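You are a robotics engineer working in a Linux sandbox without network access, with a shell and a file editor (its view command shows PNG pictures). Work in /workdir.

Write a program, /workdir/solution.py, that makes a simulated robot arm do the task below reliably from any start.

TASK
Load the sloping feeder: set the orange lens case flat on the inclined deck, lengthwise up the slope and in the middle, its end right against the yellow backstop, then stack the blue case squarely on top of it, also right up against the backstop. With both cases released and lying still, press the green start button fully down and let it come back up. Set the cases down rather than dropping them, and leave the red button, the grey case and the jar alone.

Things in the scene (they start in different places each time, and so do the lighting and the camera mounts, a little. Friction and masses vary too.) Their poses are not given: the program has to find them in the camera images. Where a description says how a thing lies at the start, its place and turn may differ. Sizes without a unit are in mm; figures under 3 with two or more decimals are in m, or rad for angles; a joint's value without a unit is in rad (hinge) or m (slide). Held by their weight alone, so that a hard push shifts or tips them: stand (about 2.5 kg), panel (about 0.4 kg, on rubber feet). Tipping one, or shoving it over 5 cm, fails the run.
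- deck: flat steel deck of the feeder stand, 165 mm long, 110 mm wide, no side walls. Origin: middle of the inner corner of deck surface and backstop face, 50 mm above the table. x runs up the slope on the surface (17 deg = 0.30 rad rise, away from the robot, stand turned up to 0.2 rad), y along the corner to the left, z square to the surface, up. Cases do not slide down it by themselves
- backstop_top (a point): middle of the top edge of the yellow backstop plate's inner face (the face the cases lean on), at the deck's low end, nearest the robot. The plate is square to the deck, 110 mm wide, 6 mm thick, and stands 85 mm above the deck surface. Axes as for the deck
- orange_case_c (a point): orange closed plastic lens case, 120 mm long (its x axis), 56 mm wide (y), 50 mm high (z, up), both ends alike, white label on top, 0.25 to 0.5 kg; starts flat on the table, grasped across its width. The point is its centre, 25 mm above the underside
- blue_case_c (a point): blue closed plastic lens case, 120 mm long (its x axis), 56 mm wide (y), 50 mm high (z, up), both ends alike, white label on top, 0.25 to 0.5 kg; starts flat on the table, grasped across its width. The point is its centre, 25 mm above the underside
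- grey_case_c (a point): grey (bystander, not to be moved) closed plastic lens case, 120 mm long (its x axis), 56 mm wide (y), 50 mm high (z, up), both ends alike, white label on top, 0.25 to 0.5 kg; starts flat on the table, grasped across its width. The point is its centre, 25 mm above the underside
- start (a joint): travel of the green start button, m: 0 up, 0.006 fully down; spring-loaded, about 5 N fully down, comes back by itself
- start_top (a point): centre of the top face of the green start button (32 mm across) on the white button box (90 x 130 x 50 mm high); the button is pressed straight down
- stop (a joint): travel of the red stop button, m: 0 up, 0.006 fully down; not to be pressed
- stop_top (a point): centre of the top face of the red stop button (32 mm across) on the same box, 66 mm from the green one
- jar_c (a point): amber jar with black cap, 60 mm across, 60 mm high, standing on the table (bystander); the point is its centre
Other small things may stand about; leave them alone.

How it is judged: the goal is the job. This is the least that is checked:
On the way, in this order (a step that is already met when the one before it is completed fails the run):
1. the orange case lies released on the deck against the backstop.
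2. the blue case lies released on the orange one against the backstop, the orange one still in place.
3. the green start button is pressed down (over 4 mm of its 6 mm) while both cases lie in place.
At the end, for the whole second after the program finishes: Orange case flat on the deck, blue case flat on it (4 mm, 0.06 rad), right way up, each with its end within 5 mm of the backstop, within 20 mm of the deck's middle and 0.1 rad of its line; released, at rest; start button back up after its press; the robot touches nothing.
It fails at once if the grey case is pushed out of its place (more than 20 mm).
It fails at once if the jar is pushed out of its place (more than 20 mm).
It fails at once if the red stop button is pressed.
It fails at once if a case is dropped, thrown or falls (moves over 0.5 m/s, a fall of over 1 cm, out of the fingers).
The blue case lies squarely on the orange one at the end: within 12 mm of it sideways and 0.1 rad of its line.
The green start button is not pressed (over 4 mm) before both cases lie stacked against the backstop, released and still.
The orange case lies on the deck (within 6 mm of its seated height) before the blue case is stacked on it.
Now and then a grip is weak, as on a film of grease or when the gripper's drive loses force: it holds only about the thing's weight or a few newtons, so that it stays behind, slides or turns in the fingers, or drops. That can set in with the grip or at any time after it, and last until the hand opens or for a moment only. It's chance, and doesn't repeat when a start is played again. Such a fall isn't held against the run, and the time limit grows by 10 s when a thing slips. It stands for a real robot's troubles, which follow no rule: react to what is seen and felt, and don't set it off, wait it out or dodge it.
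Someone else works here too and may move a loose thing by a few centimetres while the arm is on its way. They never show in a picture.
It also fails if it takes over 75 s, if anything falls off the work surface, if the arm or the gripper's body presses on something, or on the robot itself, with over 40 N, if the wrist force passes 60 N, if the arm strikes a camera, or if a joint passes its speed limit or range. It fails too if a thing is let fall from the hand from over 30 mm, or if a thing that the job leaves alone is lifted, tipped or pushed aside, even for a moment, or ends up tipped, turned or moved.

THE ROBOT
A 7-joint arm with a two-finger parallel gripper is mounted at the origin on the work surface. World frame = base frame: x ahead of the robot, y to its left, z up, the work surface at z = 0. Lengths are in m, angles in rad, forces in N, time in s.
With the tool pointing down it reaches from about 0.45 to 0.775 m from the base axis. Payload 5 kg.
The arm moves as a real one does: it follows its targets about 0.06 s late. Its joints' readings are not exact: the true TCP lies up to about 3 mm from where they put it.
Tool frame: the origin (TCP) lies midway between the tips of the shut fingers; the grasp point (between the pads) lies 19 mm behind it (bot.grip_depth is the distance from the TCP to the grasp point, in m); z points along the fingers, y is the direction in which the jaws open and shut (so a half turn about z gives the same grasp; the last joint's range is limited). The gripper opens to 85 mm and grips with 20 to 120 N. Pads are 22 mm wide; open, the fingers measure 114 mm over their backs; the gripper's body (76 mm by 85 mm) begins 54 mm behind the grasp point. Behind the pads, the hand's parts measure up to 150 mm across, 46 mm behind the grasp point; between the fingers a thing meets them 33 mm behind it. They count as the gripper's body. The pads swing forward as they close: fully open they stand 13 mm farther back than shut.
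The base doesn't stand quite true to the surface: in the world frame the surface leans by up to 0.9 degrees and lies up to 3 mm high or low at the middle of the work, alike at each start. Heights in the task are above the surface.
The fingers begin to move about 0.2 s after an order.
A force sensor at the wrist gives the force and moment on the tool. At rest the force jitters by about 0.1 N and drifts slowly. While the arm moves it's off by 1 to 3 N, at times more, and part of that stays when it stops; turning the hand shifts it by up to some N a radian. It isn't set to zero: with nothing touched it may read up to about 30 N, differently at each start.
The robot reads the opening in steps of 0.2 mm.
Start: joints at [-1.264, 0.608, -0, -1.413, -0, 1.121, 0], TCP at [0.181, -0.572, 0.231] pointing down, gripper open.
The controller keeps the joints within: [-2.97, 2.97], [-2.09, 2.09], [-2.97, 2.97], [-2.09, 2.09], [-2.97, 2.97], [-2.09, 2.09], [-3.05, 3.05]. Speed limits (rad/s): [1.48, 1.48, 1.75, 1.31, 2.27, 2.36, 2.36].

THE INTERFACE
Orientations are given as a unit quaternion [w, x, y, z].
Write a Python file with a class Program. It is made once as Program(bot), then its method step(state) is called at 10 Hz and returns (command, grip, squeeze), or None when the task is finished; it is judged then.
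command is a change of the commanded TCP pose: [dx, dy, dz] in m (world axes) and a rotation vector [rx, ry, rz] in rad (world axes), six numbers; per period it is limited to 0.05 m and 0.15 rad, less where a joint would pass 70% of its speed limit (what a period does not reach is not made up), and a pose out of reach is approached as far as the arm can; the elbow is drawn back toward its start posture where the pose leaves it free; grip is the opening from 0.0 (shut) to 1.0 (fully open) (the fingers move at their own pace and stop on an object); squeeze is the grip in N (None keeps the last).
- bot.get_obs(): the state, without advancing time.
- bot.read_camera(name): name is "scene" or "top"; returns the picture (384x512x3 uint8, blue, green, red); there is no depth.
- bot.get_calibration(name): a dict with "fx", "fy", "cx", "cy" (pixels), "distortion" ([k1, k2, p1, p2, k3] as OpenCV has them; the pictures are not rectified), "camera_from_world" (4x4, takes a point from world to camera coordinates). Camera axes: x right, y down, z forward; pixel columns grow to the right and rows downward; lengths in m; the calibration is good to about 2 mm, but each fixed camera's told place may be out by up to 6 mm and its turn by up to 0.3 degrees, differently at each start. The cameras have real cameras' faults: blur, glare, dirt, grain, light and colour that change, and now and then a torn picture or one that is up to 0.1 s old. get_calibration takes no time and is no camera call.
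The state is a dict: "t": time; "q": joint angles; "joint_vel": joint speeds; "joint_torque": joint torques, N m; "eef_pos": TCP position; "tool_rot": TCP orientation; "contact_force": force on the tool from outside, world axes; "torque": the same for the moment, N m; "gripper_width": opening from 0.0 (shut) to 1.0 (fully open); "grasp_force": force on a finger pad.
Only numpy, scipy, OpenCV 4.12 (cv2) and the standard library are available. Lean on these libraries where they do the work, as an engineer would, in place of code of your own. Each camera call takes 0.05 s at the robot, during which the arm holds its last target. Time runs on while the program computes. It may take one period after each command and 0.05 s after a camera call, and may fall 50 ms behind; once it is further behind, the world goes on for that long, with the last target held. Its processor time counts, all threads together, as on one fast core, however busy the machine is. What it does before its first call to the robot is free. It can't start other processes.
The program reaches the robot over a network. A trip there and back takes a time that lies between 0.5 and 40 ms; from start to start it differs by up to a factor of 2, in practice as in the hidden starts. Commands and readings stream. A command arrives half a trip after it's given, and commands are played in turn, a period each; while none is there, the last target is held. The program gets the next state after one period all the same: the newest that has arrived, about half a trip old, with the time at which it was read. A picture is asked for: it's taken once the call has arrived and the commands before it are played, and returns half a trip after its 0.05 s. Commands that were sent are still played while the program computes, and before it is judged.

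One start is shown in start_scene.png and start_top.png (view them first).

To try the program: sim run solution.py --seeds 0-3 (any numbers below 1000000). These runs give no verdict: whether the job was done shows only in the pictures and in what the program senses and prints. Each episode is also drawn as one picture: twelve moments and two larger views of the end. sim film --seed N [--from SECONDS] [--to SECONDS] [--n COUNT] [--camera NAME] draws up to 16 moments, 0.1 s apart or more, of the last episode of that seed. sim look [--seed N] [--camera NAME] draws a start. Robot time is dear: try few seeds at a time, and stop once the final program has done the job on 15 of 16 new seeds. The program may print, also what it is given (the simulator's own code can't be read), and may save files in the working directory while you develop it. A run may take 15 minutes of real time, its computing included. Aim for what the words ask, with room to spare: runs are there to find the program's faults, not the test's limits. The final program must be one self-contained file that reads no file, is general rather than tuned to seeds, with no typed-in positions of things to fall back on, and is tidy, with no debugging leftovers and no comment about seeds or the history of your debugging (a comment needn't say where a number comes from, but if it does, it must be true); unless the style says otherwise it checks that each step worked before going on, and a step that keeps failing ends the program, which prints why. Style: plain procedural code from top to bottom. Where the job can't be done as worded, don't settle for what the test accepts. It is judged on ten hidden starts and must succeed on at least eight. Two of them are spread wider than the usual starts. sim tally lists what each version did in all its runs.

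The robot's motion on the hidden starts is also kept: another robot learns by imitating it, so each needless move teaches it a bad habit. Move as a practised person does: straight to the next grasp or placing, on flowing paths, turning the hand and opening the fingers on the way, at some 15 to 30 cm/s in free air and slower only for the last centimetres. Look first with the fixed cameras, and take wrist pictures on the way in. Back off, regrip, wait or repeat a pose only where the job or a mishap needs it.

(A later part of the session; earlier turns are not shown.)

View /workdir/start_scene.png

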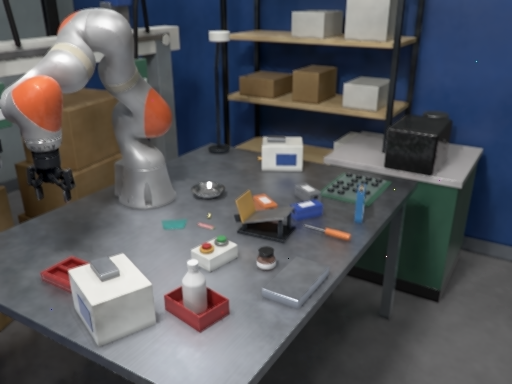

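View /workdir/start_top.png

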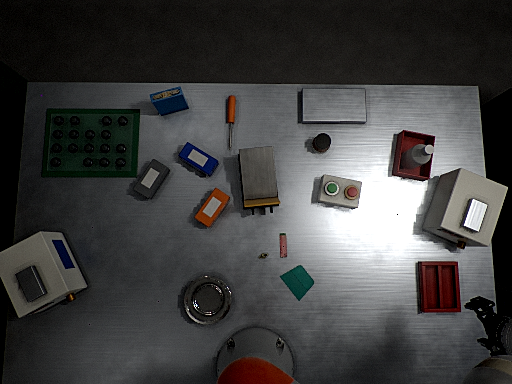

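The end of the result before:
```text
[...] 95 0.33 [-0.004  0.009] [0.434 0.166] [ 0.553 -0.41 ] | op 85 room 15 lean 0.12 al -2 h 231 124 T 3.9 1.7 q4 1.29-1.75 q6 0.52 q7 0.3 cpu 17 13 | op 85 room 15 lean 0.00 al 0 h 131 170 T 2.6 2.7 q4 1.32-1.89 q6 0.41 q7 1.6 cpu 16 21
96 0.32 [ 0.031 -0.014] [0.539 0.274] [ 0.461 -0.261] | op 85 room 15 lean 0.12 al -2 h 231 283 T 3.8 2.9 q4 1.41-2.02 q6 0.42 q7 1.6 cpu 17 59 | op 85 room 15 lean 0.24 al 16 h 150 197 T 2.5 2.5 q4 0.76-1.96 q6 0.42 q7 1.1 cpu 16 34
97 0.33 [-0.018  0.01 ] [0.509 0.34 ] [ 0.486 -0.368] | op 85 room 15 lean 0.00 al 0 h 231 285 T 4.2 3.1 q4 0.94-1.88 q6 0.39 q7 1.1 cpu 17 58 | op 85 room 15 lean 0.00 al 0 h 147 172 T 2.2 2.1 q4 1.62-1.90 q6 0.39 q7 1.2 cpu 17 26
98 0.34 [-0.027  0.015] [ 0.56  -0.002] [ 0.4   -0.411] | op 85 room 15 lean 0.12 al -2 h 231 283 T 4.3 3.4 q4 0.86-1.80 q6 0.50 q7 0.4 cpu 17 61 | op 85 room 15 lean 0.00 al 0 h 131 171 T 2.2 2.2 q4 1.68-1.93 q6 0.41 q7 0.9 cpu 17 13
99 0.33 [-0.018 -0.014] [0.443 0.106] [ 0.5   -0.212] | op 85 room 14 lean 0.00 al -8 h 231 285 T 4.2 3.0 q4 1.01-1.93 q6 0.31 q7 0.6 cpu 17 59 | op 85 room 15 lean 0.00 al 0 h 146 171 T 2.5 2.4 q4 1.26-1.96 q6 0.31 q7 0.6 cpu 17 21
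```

```bash
cd /workdir; cat > t3.py <<'E'
exec(open('off.py').read().split('W={}')[0])
ims=[]
for i in (27,42,61,80,85,78):
    r=Program(B(i)).robot; r.state=d['st']
    top,scene=look(r,'top'),look(r,'scene'); deck=find_deck(top)
    print(i,track(scene,'yellow',PLATE_SHAPE,lambda p: shifted(deck,p@scene.T[:2,:3]),[]))
    im=cv2.imread('looks/scene_%d.png'%i);cv2.polylines(im,[cv2.convexHull(project(scene,transform(deck,PLATE_SHAPE[0])).astype('i4'))],True,(0,255,0))
    c=cv2.cvtColor((colour_map(scene,'yellow')*400).clip(0,255).astype('u1'),cv2.COLOR_GRAY2BGR)
    u,v=project(scene,deck[None,:3,3])[0].astype(int);print(scene.hue[v-14:v-4,u-3].round())
    ims.append(np.vstack([cv2.resize(x[160:260,190:290],None,fx=3,fy=3) for x in(im,c)]+[cv2.resize(cv2.imread('looks/top_%d.png'%i)[100:280,120:300],(300,300))]))
cv2.imwrite('v0.png',np.hstack(ims))
E
python3 t3.py
```

View /workdir/v0.png

```text
27 (array([0.008, 0.016]), np.float64(0.35403739047292715), np.float64(1.0))
[56. 56. 56. 56. 56. 56. 56. 56. 56. 57.]
42 (array([-0.013,  0.005]), np.float64(0.4468889975329371), np.float64(1.0))
[57. 57. 55. 52. 48. 44. 41. 38. 37. 36.]
61 (array([0.009, 0.046]), np.float64(0.41084962189394303), np.float64(1.0))
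[59. 59. 59. 59. 59. 59. 59. 59. 59. 59.]
80 (array([-0.01 ,  0.015]), np.float64(0.5806437268455088), np.float64(1.0))
[55. 55. 55. 55. 55. 55. 55. 54. 53. 52.]
85 (array([0.009, 0.012]), np.float64(0.42348062056044544), np.float64(1.0))
[58. 57. 57. 57. 57. 57. 57. 57. 57. 57.]
78 (array([-0.01 , -0.002]), np.float64(0.9759209573030825), np.float64(1.0))
[41. 41. 41. 41. 41. 41. 41. 41. 41. 41.]
```

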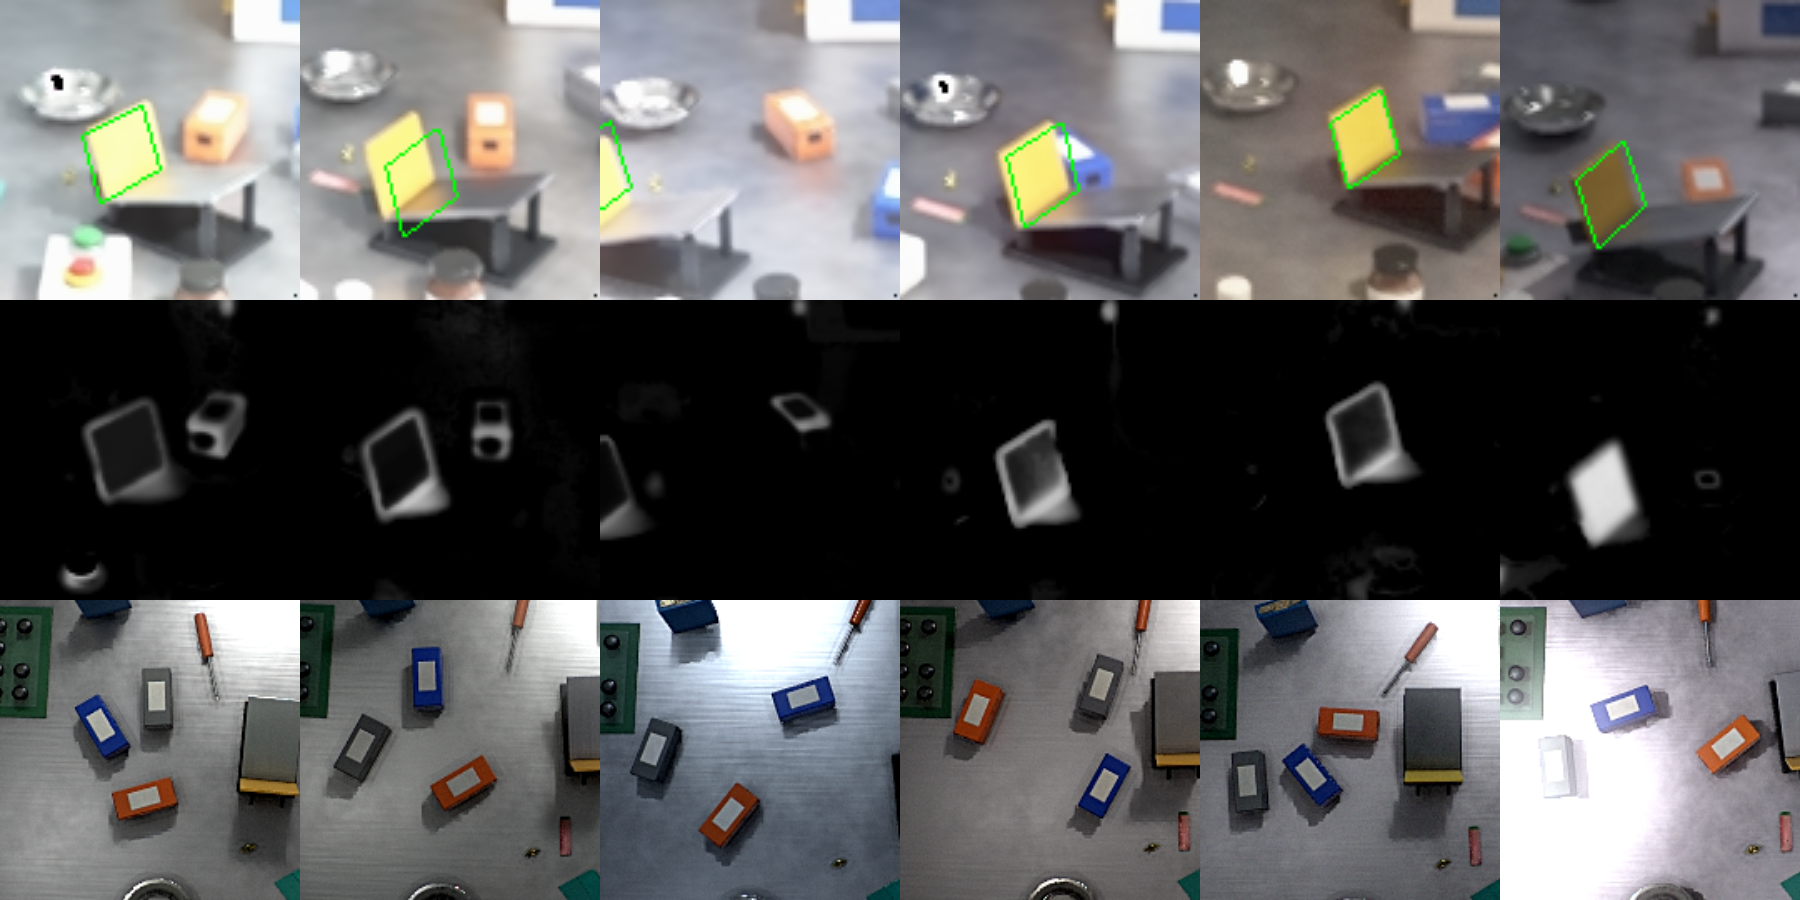

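```bash
cd /workdir; python3 - <<'E'
import cv2
for i,p in ((27,(210,230)),(42,(215,222)),(85,(205,245)),(80,(217,228))): print(cv2.imread('looks/scene_%d.png'%i)[p])
s=open('solution.py').read()
def rep(a,b):
    global s
    assert s.count(a)==1,a
    s=s.replace(a,b)
rep("""    image /= 255 * np.median""","""    red_clipped = np.clip((image[..., 2] - 238) / 14, 0, 1)
    image /= 255 * np.median""")
rep("""    view.chroma = sat""","""    view.hue -= 10 * red_clipped  # overexposure shifts warm colours towards yellow
    view.chroma = sat""")
rep('''    """A rounded path around the base that leaves start along rise and comes down to end against fall."""
    a, b = start[:3, 3], end[:3, 3]
    x, y, z = np.transpose([a, a + 0.4 * rise, a + rise, b + fall, b + 0.4 * fall, b])
    control = np.column_stack([np.hypot(x, y), np.arctan2(y, x), z])
''','''    """A rounded path around the base that rises from start and comes straight down to end."""
    x, y, z = np.repeat([start[:3, 3], end[:3, 3]], 3, axis=0).T
    control = np.column_stack([np.hypot(x, y), np.arctan2(y, x), z + [0, 0.4 * rise, rise, fall, 0.4 * fall, 0]])
''')
rep("rise, fall, normal=UP, margin=0.025)","rise, fall, margin=0.02)")
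rep("    lift = -start[:3, 2] if start[2, 2] < -0.9 else UP\n","")
rep("lift * max(rise, height - start[2, 3]), normal * max(","max(rise, height - start[2, 3]), max(")
rep("0.02 if on_feeder else 0.08, 0.01, normal, margin)","0.02 if on_feeder else 0.08, 0.01, margin - 0.005)")
rep("room[-1] + 0.2 * from_end","room[-1] + 0.2 * np.maximum(from_end - 0.03, 0)")
open('solution.py','w').write(s)
s=open('off.py').read().replace("w['deck'][:3,2],.028","0.023");open('off.py','w').write(s)
E
OMP_NUM_THREADS=1 python3 off.py > off.txt; grep MIS off.txt; cut -d'|' -f2,3 off.txt | awk '{print $10,$11,$13,$14,"|",$34,$35,$37,$38}' | paste - - - - 
cat > mkdev.sh <<'E'
cat solution.py > dev.py; cat >> dev.py <<'F'

import pickle, os, time
np.set_printoptions(precision=4, suppress=True, linewidth=200)
_D={'log':[],'pics':[],'fits':[]}; _R=[None]
_look,_fit,_creep,_survey,_P,_cg=look,fit,creep,survey,Program,choose_grasp
import sys
def look(robot,name,frames=1):
    class W:
        def __getattr__(s,k): return getattr(b,k)
        def read_camera(s,n):
            im=b.read_camera(n); ims.append(im); return im
    b=robot.bot; ims=[]; robot.bot=W(); v=_look(robot,name,frames); robot.bot=b
    v.idx=len(_D['pics']); _D['pics'].append((name,ims,b.get_calibration(name),robot.state,np.array(robot.scene_shift))); return v
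def fit(views,colour,shape,place,start,boxes=()):
    r=_fit(views,colour,shape,place,start,boxes)
    f=sys._getframe(1); who=f.f_back.f_code.co_name if f.f_code.co_name=='track' else f.f_code.co_name
    _D['fits'].append((who,[v.idx for v in views],colour,place(r[0]),r))
    print('%.1f'%_R[0].state['t'],who,colour,(r[0]*1e3).round(0),'m %.2f vis %.2f'%r[1:]); return r
def creep(robot,direction,*a,**k):
    p=robot.target[:3,3].copy(); r=yield from _creep(robot,direction,*a,**k)
    print('%.1f'%robot.state['t'],'creep',direction.round(1),'went %.1f'%((robot.target[:3,3]-p)@direction*1e3),None if r is None else r.round(1)); return r
def survey(robot):
    w=_survey(robot); _D['world']=dict(w); return w
class Program(_P):
    def step(s,st):
        _R[0]=s.robot
        try: r=_P.step(s,st)
        except Exception:
            import traceback; traceback.print_exc(file=sys.stdout); r=None
        _D['log'].append((st,s.robot.target.copy(),s.robot.opening,s.robot.held))
        if r is None:
            n=len(os.listdir('/workdir/data')); pickle.dump(_D,open('/workdir/data/run%03d.pkl'%n,'wb')); print('saved',n)
        return r
F
E
```

```text
[189 252 252]
[148 249 252]
[ 93 216 242]
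[129 243 252]
85 MISHAP the two cameras do not agree on the feeder
231 154 3.4 1.9 | 132 182 2.6 2.8	231 153 3.3 2.5 | 138 171 3.2 3.1	231 125 3.9 2.0 | 132 183 2.4 2.6	231 124 4.4 2.5 | 150 185 2.5 2.3
231 184 3.3 2.3 | 133 171 3.3 3.3	231 139 3.7 2.4 | 132 182 2.4 2.6	231 123 3.4 2.4 | 147 170 3.5 3.3	231 123 4.6 2.7 | 138 171 2.1 2.1
231 139 4.1 2.3 | 134 170 2.4 2.4	231 169 3.4 2.0 | 135 171 2.5 2.5	231 183 3.9 2.1 | 132 172 2.4 2.5	231 123 3.8 2.4 | 134 170 2.1 2.1
231 124 4.0 2.1 | 131 169 2.4 2.4	231 183 3.7 2.3 | 138 171 2.0 1.9	231 138 4.1 2.2 | 137 170 2.7 2.7	231 183 3.9 2.2 | 148 183 2.1 2.2
231 139 3.6 2.0 | 131 169 2.8 2.8	231 123 4.3 2.8 | 132 183 2.2 2.4	231 123 4.8 2.6 | 148 183 2.2 2.3	231 183 3.8 2.3 | 131 182 2.6 2.8
231 125 4.2 2.1 | 132 171 2.5 2.4	231 137 4.7 2.8 | 138 171 1.7 1.7	231 123 3.9 2.1 | 138 183 1.9 2.0	231 122 4.5 2.2 | 137 182 2.3 2.4
231 123 3.6 2.1 | 139 171 1.9 1.9	231 140 3.7 1.8 | 142 171 2.2 2.2	231 122 4.6 2.5 | 131 183 2.0 2.1	231 183 3.8 2.4 | 138 171 2.3 2.3
231 137 4.2 2.6 | 138 170 2.0 1.9	231 123 4.3 2.1 | 148 198 2.0 2.1	231 123 3.8 2.8 | 149 171 2.3 2.2	231 124 4.1 2.1 | 134 171 1.8 1.8
231 124 3.9 1.9 | 131 170 2.3 2.3	231 123 4.8 3.0 | 138 171 2.3 2.3	231 124 4.0 2.1 | 149 184 2.3 2.3	231 139 3.2 2.1 | 148 172 2.8 2.8
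231 123 4.4 2.5 | 132 183 2.0 2.2	231 139 3.7 2.2 | 133 171 2.0 2.1	231 183 3.9 2.5 | 132 171 2.3 2.4	231 124 3.7 2.0 | 133 171 2.6 2.6
231 123 3.5 2.1 | 132 182 2.7 2.9	231 123 4.7 2.5 | 132 172 2.5 2.5	231 168 3.6 2.5 | 149 171 2.4 2.3	231 125 3.2 2.0 | 139 184 2.7 2.8
231 124 5.0 3.0 | 149 184 2.4 2.4	231 153 3.8 2.4 | 132 171 2.4 2.4	231 184 3.2 2.2 | 139 171 1.9 1.9	231 184 3.1 2.1 | 132 171 2.8 2.8
231 125 3.3 2.2 | 138 171 2.4 2.3	231 139 4.1 2.7 | 138 170 2.5 2.4	231 124 4.2 2.1 | 148 183 2.2 2.3	231 123 5.0 3.1 | 134 171 1.9 2.0
231 153 3.8 2.5 | 134 170 3.1 3.0	231 124 4.1 2.3 | 138 184 2.1 2.2	231 123 3.8 2.3 | 137 170 3.1 3.0	231 182 4.3 2.6 | 148 183 2.0 2.0
231 124 4.0 2.1 | 148 170 2.7 2.7	231 125 3.7 1.9 | 135 183 1.9 2.0	231 124 4.1 2.0 | 131 170 2.7 2.7	231 153 3.8 2.6 | 133 171 2.5 2.5
231 137 5.0 3.2 | 138 171 2.2 2.1	231 123 3.8 2.4 | 150 172 2.4 2.4	231 124 3.5 1.8 | 132 171 2.4 2.3	231 125 3.9 2.0 | 132 184 1.7 1.9
231 123 4.6 2.6 | 132 183 2.1 2.3	231 123 4.6 3.0 | 132 171 1.9 2.0	231 123 3.9 2.0 | 132 183 2.4 2.5	231 154 3.6 2.4 | 132 171 2.9 2.9
231 139 3.7 2.1 | 138 184 1.9 2.0	231 124 4.5 2.7 | 134 171 1.9 1.9	231 123 4.4 2.4 | 138 171 1.8 1.8	231 124 4.2 2.1 | 134 170 2.3 2.2
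231 125 3.8 2.1 | 132 182 2.4 2.5	231 124 4.2 2.9 | 139 172 2.5 2.4	231 123 4.0 2.4 | 137 170 2.9 2.8	231 125 3.6 2.4 | 132 171 2.6 2.6
231 168 4.1 2.2 | 149 169 1.8 1.8	231 123 4.2 2.7 | 132 171 1.7 1.8	231 139 3.3 2.0 | 135 171 2.6 2.6	231 129 4.1 2.7 | 139 171 2.2 2.3
231 124 4.5 2.5 | 149 184 1.9 1.9	231 125 3.2 2.2 | 133 171 2.4 2.4	231 139 4.2 2.4 | 134 170 2.2 2.1	231 168 4.1 2.4 | 134 171 1.9 1.9
231 124 4.7 2.7 | 134 171 1.7 1.7	the feeder   |    	231 123 4.1 2.4 | 132 170 3.1 3.0	231 168 3.6 2.3 | 132 171 2.9 2.9
231 123 4.1 2.2 | 139 171 1.8 1.8	231 152 4.2 2.9 | 139 172 2.1 2.0	231 124 4.1 2.3 | 133 169 2.6 2.6	231 184 3.5 2.1 | 132 171 2.1 2.1
231 122 4.4 2.2 | 138 169 1.8 1.9	231 168 4.1 2.7 | 132 171 2.4 2.4	231 183 4.1 2.3 | 132 170 2.0 2.0	231 123 3.9 1.7 | 131 170 2.7 2.6
231 183 3.8 2.5 | 150 185 2.4 2.2	231 139 4.2 2.4 | 138 171 2.1 2.1	231 123 4.3 2.6 | 132 171 2.2 2.2	231 138 4.2 2.2 | 136 171 2.4 2.3
```

```bash
cd /workdir; sed -i 's/"yellow": (42, 13)/"yellow": (46, 16)/; s/    red_clipped = np.clip((image\[..., 2\] - 238) \/ 14, 0, 1)/    red_clipped = np.clip((image[..., 2] - max(np.percentile(image[::3, ::3, 2], 99.8), 235)) \/ 14 + 1, 0, 1)/' solution.py; OMP_NUM_THREADS=1 python3 off.py > off.txt; grep MIS off.txt; sh mkdev.sh; sim run dev.py --seeds 0-1
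```

```text
seed 0: ran (26.22 s, 0.35 s of it while the program computed)
  peaks (forces smoothed over 0.04 s; joint_speed as a share of its limit): {'wrist_N': 24.74, 'joint_speed': 0.59}
  printed:
    0.3 find_deck yellow [ 489. -112. -195.] m 0.94 vis 1.00
    0.3 survey orange [ -0.  -0. -46.] m 0.95 vis 1.00
    0.3 survey blue [ 2. -0. 31.] m 0.95 vis 1.00
    0.3 survey yellow [ -5. -12.] m 0.96 vis 1.00
    0.3 find_button green [ 2. -1.] m 0.99 vis 1.00
    4.1 confirm_case orange [  5.   0. -71.] m 0.95 vis 0.64
    7.1 measure_grip orange [ -2.   4. -20.] m 0.95 vis 0.58
    7.1 check_deck yellow [3. 4.] m 0.93 vis 0.41
    8.8 creep [-0.9  0.2 -0.3] went 9.2 [ 3.7 -0.9  2.7]
    9.6 creep [ 0.3 -0.1 -1. ] went 3.4 [-10.3   3.   25.4]
    10.0 check_stack orange [-1.  3. 31.] m 0.94 vis 0.71
    12.6 confirm_case blue [10.  3. 79.] m 0.94 vis 1.00
    12.6 confirm_case blue [10.  4. 87.] m 0.94 vis 1.00
    the blue case has been moved
    13.1 confirm_case blue [ -1.  -0. -11.] m 0.93 vis 1.00
    the hand bumped into something; trying again
    17.3 measure_grip blue [12.  8. 59.] m 0.91 vis 0.68
    17.3 check_deck yellow [-4.  8.] m 0.95 vis 0.44
    19.2 creep [-0.9  0.2 -0.3] went 7.4 [ 2.7 -0.4  2.9]
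    19.9 creep [ 0.3 -0.1 -1. ] went 3.0 [-5.   1.9 12.9]
    20.2 check_stack orange [  1.   0. -72.] m 0.93 vis 0.70
    20.2 check_stack blue [-4.  8. 78.] m 0.91 vis 0.77
    22.4 press_start green [ 2. -1.] m 0.93 vis 1.00
    both cases are loaded and the start button has been pressed
    saved 4
seed 1: ran (35.65 s, 0.65 s of it while the program computed)
  peaks (forces smoothed over 0.04 s; joint_speed as a share of its limit): {'wrist_N': 19.12, 'joint_speed': 0.53}
  printed:
    0.2 find_deck yellow [ 510. -151.  184.] m 0.93 vis 1.00
    0.2 survey orange [  1.  -0. 120.] m 0.98 vis 1.00
    0.2 survey blue [ 0.  0. 57.] m 0.96 vis 1.00
    0.2 survey yellow [-1.  4.] m 0.97 vis 1.00
    0.2 find_button green [ 1. -0.] m 0.98 vis 1.00
    4.0 confirm_case orange [ 5.  2. 43.] m 0.96 vis 0.88
    7.7 measure_grip orange [ 7.  9. 11.] m 0.97 vis 0.61
    7.7 check_deck yellow [0. 3.] m 0.97 vis 0.69
    9.1 creep [-0.9 -0.2 -0.3] went 5.4 [3.6 1.5 1.8]
    10.2 creep [ 0.3  0.1 -1. ] went 5.2 [-8.6  1.1 20.3]
    10.6 check_stack orange [3. 7. 6.] m 0.95 vis 0.69
    13.9 confirm_case blue [  5.   3. 101.] m 0.94 vis 0.97
    18.2 measure_grip blue [-6. 10. 39.] m 0.93 vis 0.61
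    18.2 check_deck yellow [1. 3.] m 0.95 vis 0.30
    19.0 creep [-0.9 -0.2 -0.3] went 1.0 [4.1 1.6 2.8]
    20.0 creep [ 0.3  0.1 -1. ] went 4.8 [-2.9 -0.   5.3]
    20.4 check_stack orange [ 3.  8. -4.] m 0.97 vis 0.67
    20.4 check_stack blue [ 7. 10. 25.] m 0.90 vis 0.69
    20.5 check_stack orange [  3.   8. -16.] m 0.97 vis 0.67
    20.5 check_stack blue [ 7. 10. 26.] m 0.90 vis 0.70
    the cases do not look well seated; trying again
    22.9 find_case_again blue [  11.  -15. -136.] m 0.66 vis 0.79
    22.9 find_case_again blue [0. 0. 0.] m 0.00 vis 0.02
    22.9 find_case_again blue [  0.  -1. -78.] m 0.89 vis 1.00
    22.9 check_deck yellow [1. 3.] m 0.97 vis 0.22
    24.8 confirm_case blue [  -0.    0. -286.] m 0.93 vis 0.74
    24.9 confirm_case blue [  -0.    1. -286.] m 0.93 vis 0.74
    the blue case has been moved
    25.3 confirm_case blue [ 1. -1.  7.] m 0.94 vis 0.76
    the hand bumped into something; trying again
    27.5 measure_grip blue [  4.   8. -11.] m 0.90 vis 0.61
    27.5 check_deck yellow [-0.  2.] m 0.92 vis 0.45
    28.5 creep [-0.9 -0.2 -0.3] went -0.3 [5.1 0.4 3.3]
    29.3 creep [ 0.3  0.1 -1. ] went 3.6 [-5.9  1.2 13. ]
    29.7 check_stack orange [  1.   8. -17.] m 0.96 vis 0.67
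    29.7 check_stack blue [ 10.   9. -59.] m 0.87 vis 0.72
    29.7 check_stack orange [  1.   9. -21.] m 0.96 vis 0.67
    29.7 check_stack blue [  9.   9. -57.] m 0.87 vis 0.72
    the cases do not look well seated; trying again
    32.2 find_case_again blue [   5.  -17. -308.] m 0.62 vis 0.82
    32.2 find_case_again blue [ -3.  -2. -40.] m 0.94 vis 0.87
    32.2 find_case_again blue [ -3.  -1. -24.] m 0.89 vis 1.00
    32.2 find_case_again orange [ -3.   1. -16.] m 0.39 vis 1.00
    the orange case is not to be seen lying flat, right way up; trying again
    Traceback (most recent call last):
      File "/workdir/dev.py", line 922, in step
        try: r=_P.step(s,st)
               ~~~~~~~^^^^^^
      File "/workdir/dev.py", line 892, in step
        return next(self.commands, None)
      File "/workdir/dev.py", line 857, in job
        loaded = yield from step_aside_and_look(robot, world)
                 ^^^^^^^^^^^^^^^^^^^^^^^^^^^^^^^^^^^^^^^^^^^^
      File "/workdir/dev.py", line 793, in step_aside_and_look
        lower = world.pop("orange")
    KeyError: 'orange'
    saved 5
seed 0 drawn, picture: /workdir/pics/film_5_0.png
seed 1 drawn, picture: /workdir/pics/film_5_1.png
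2 run
```

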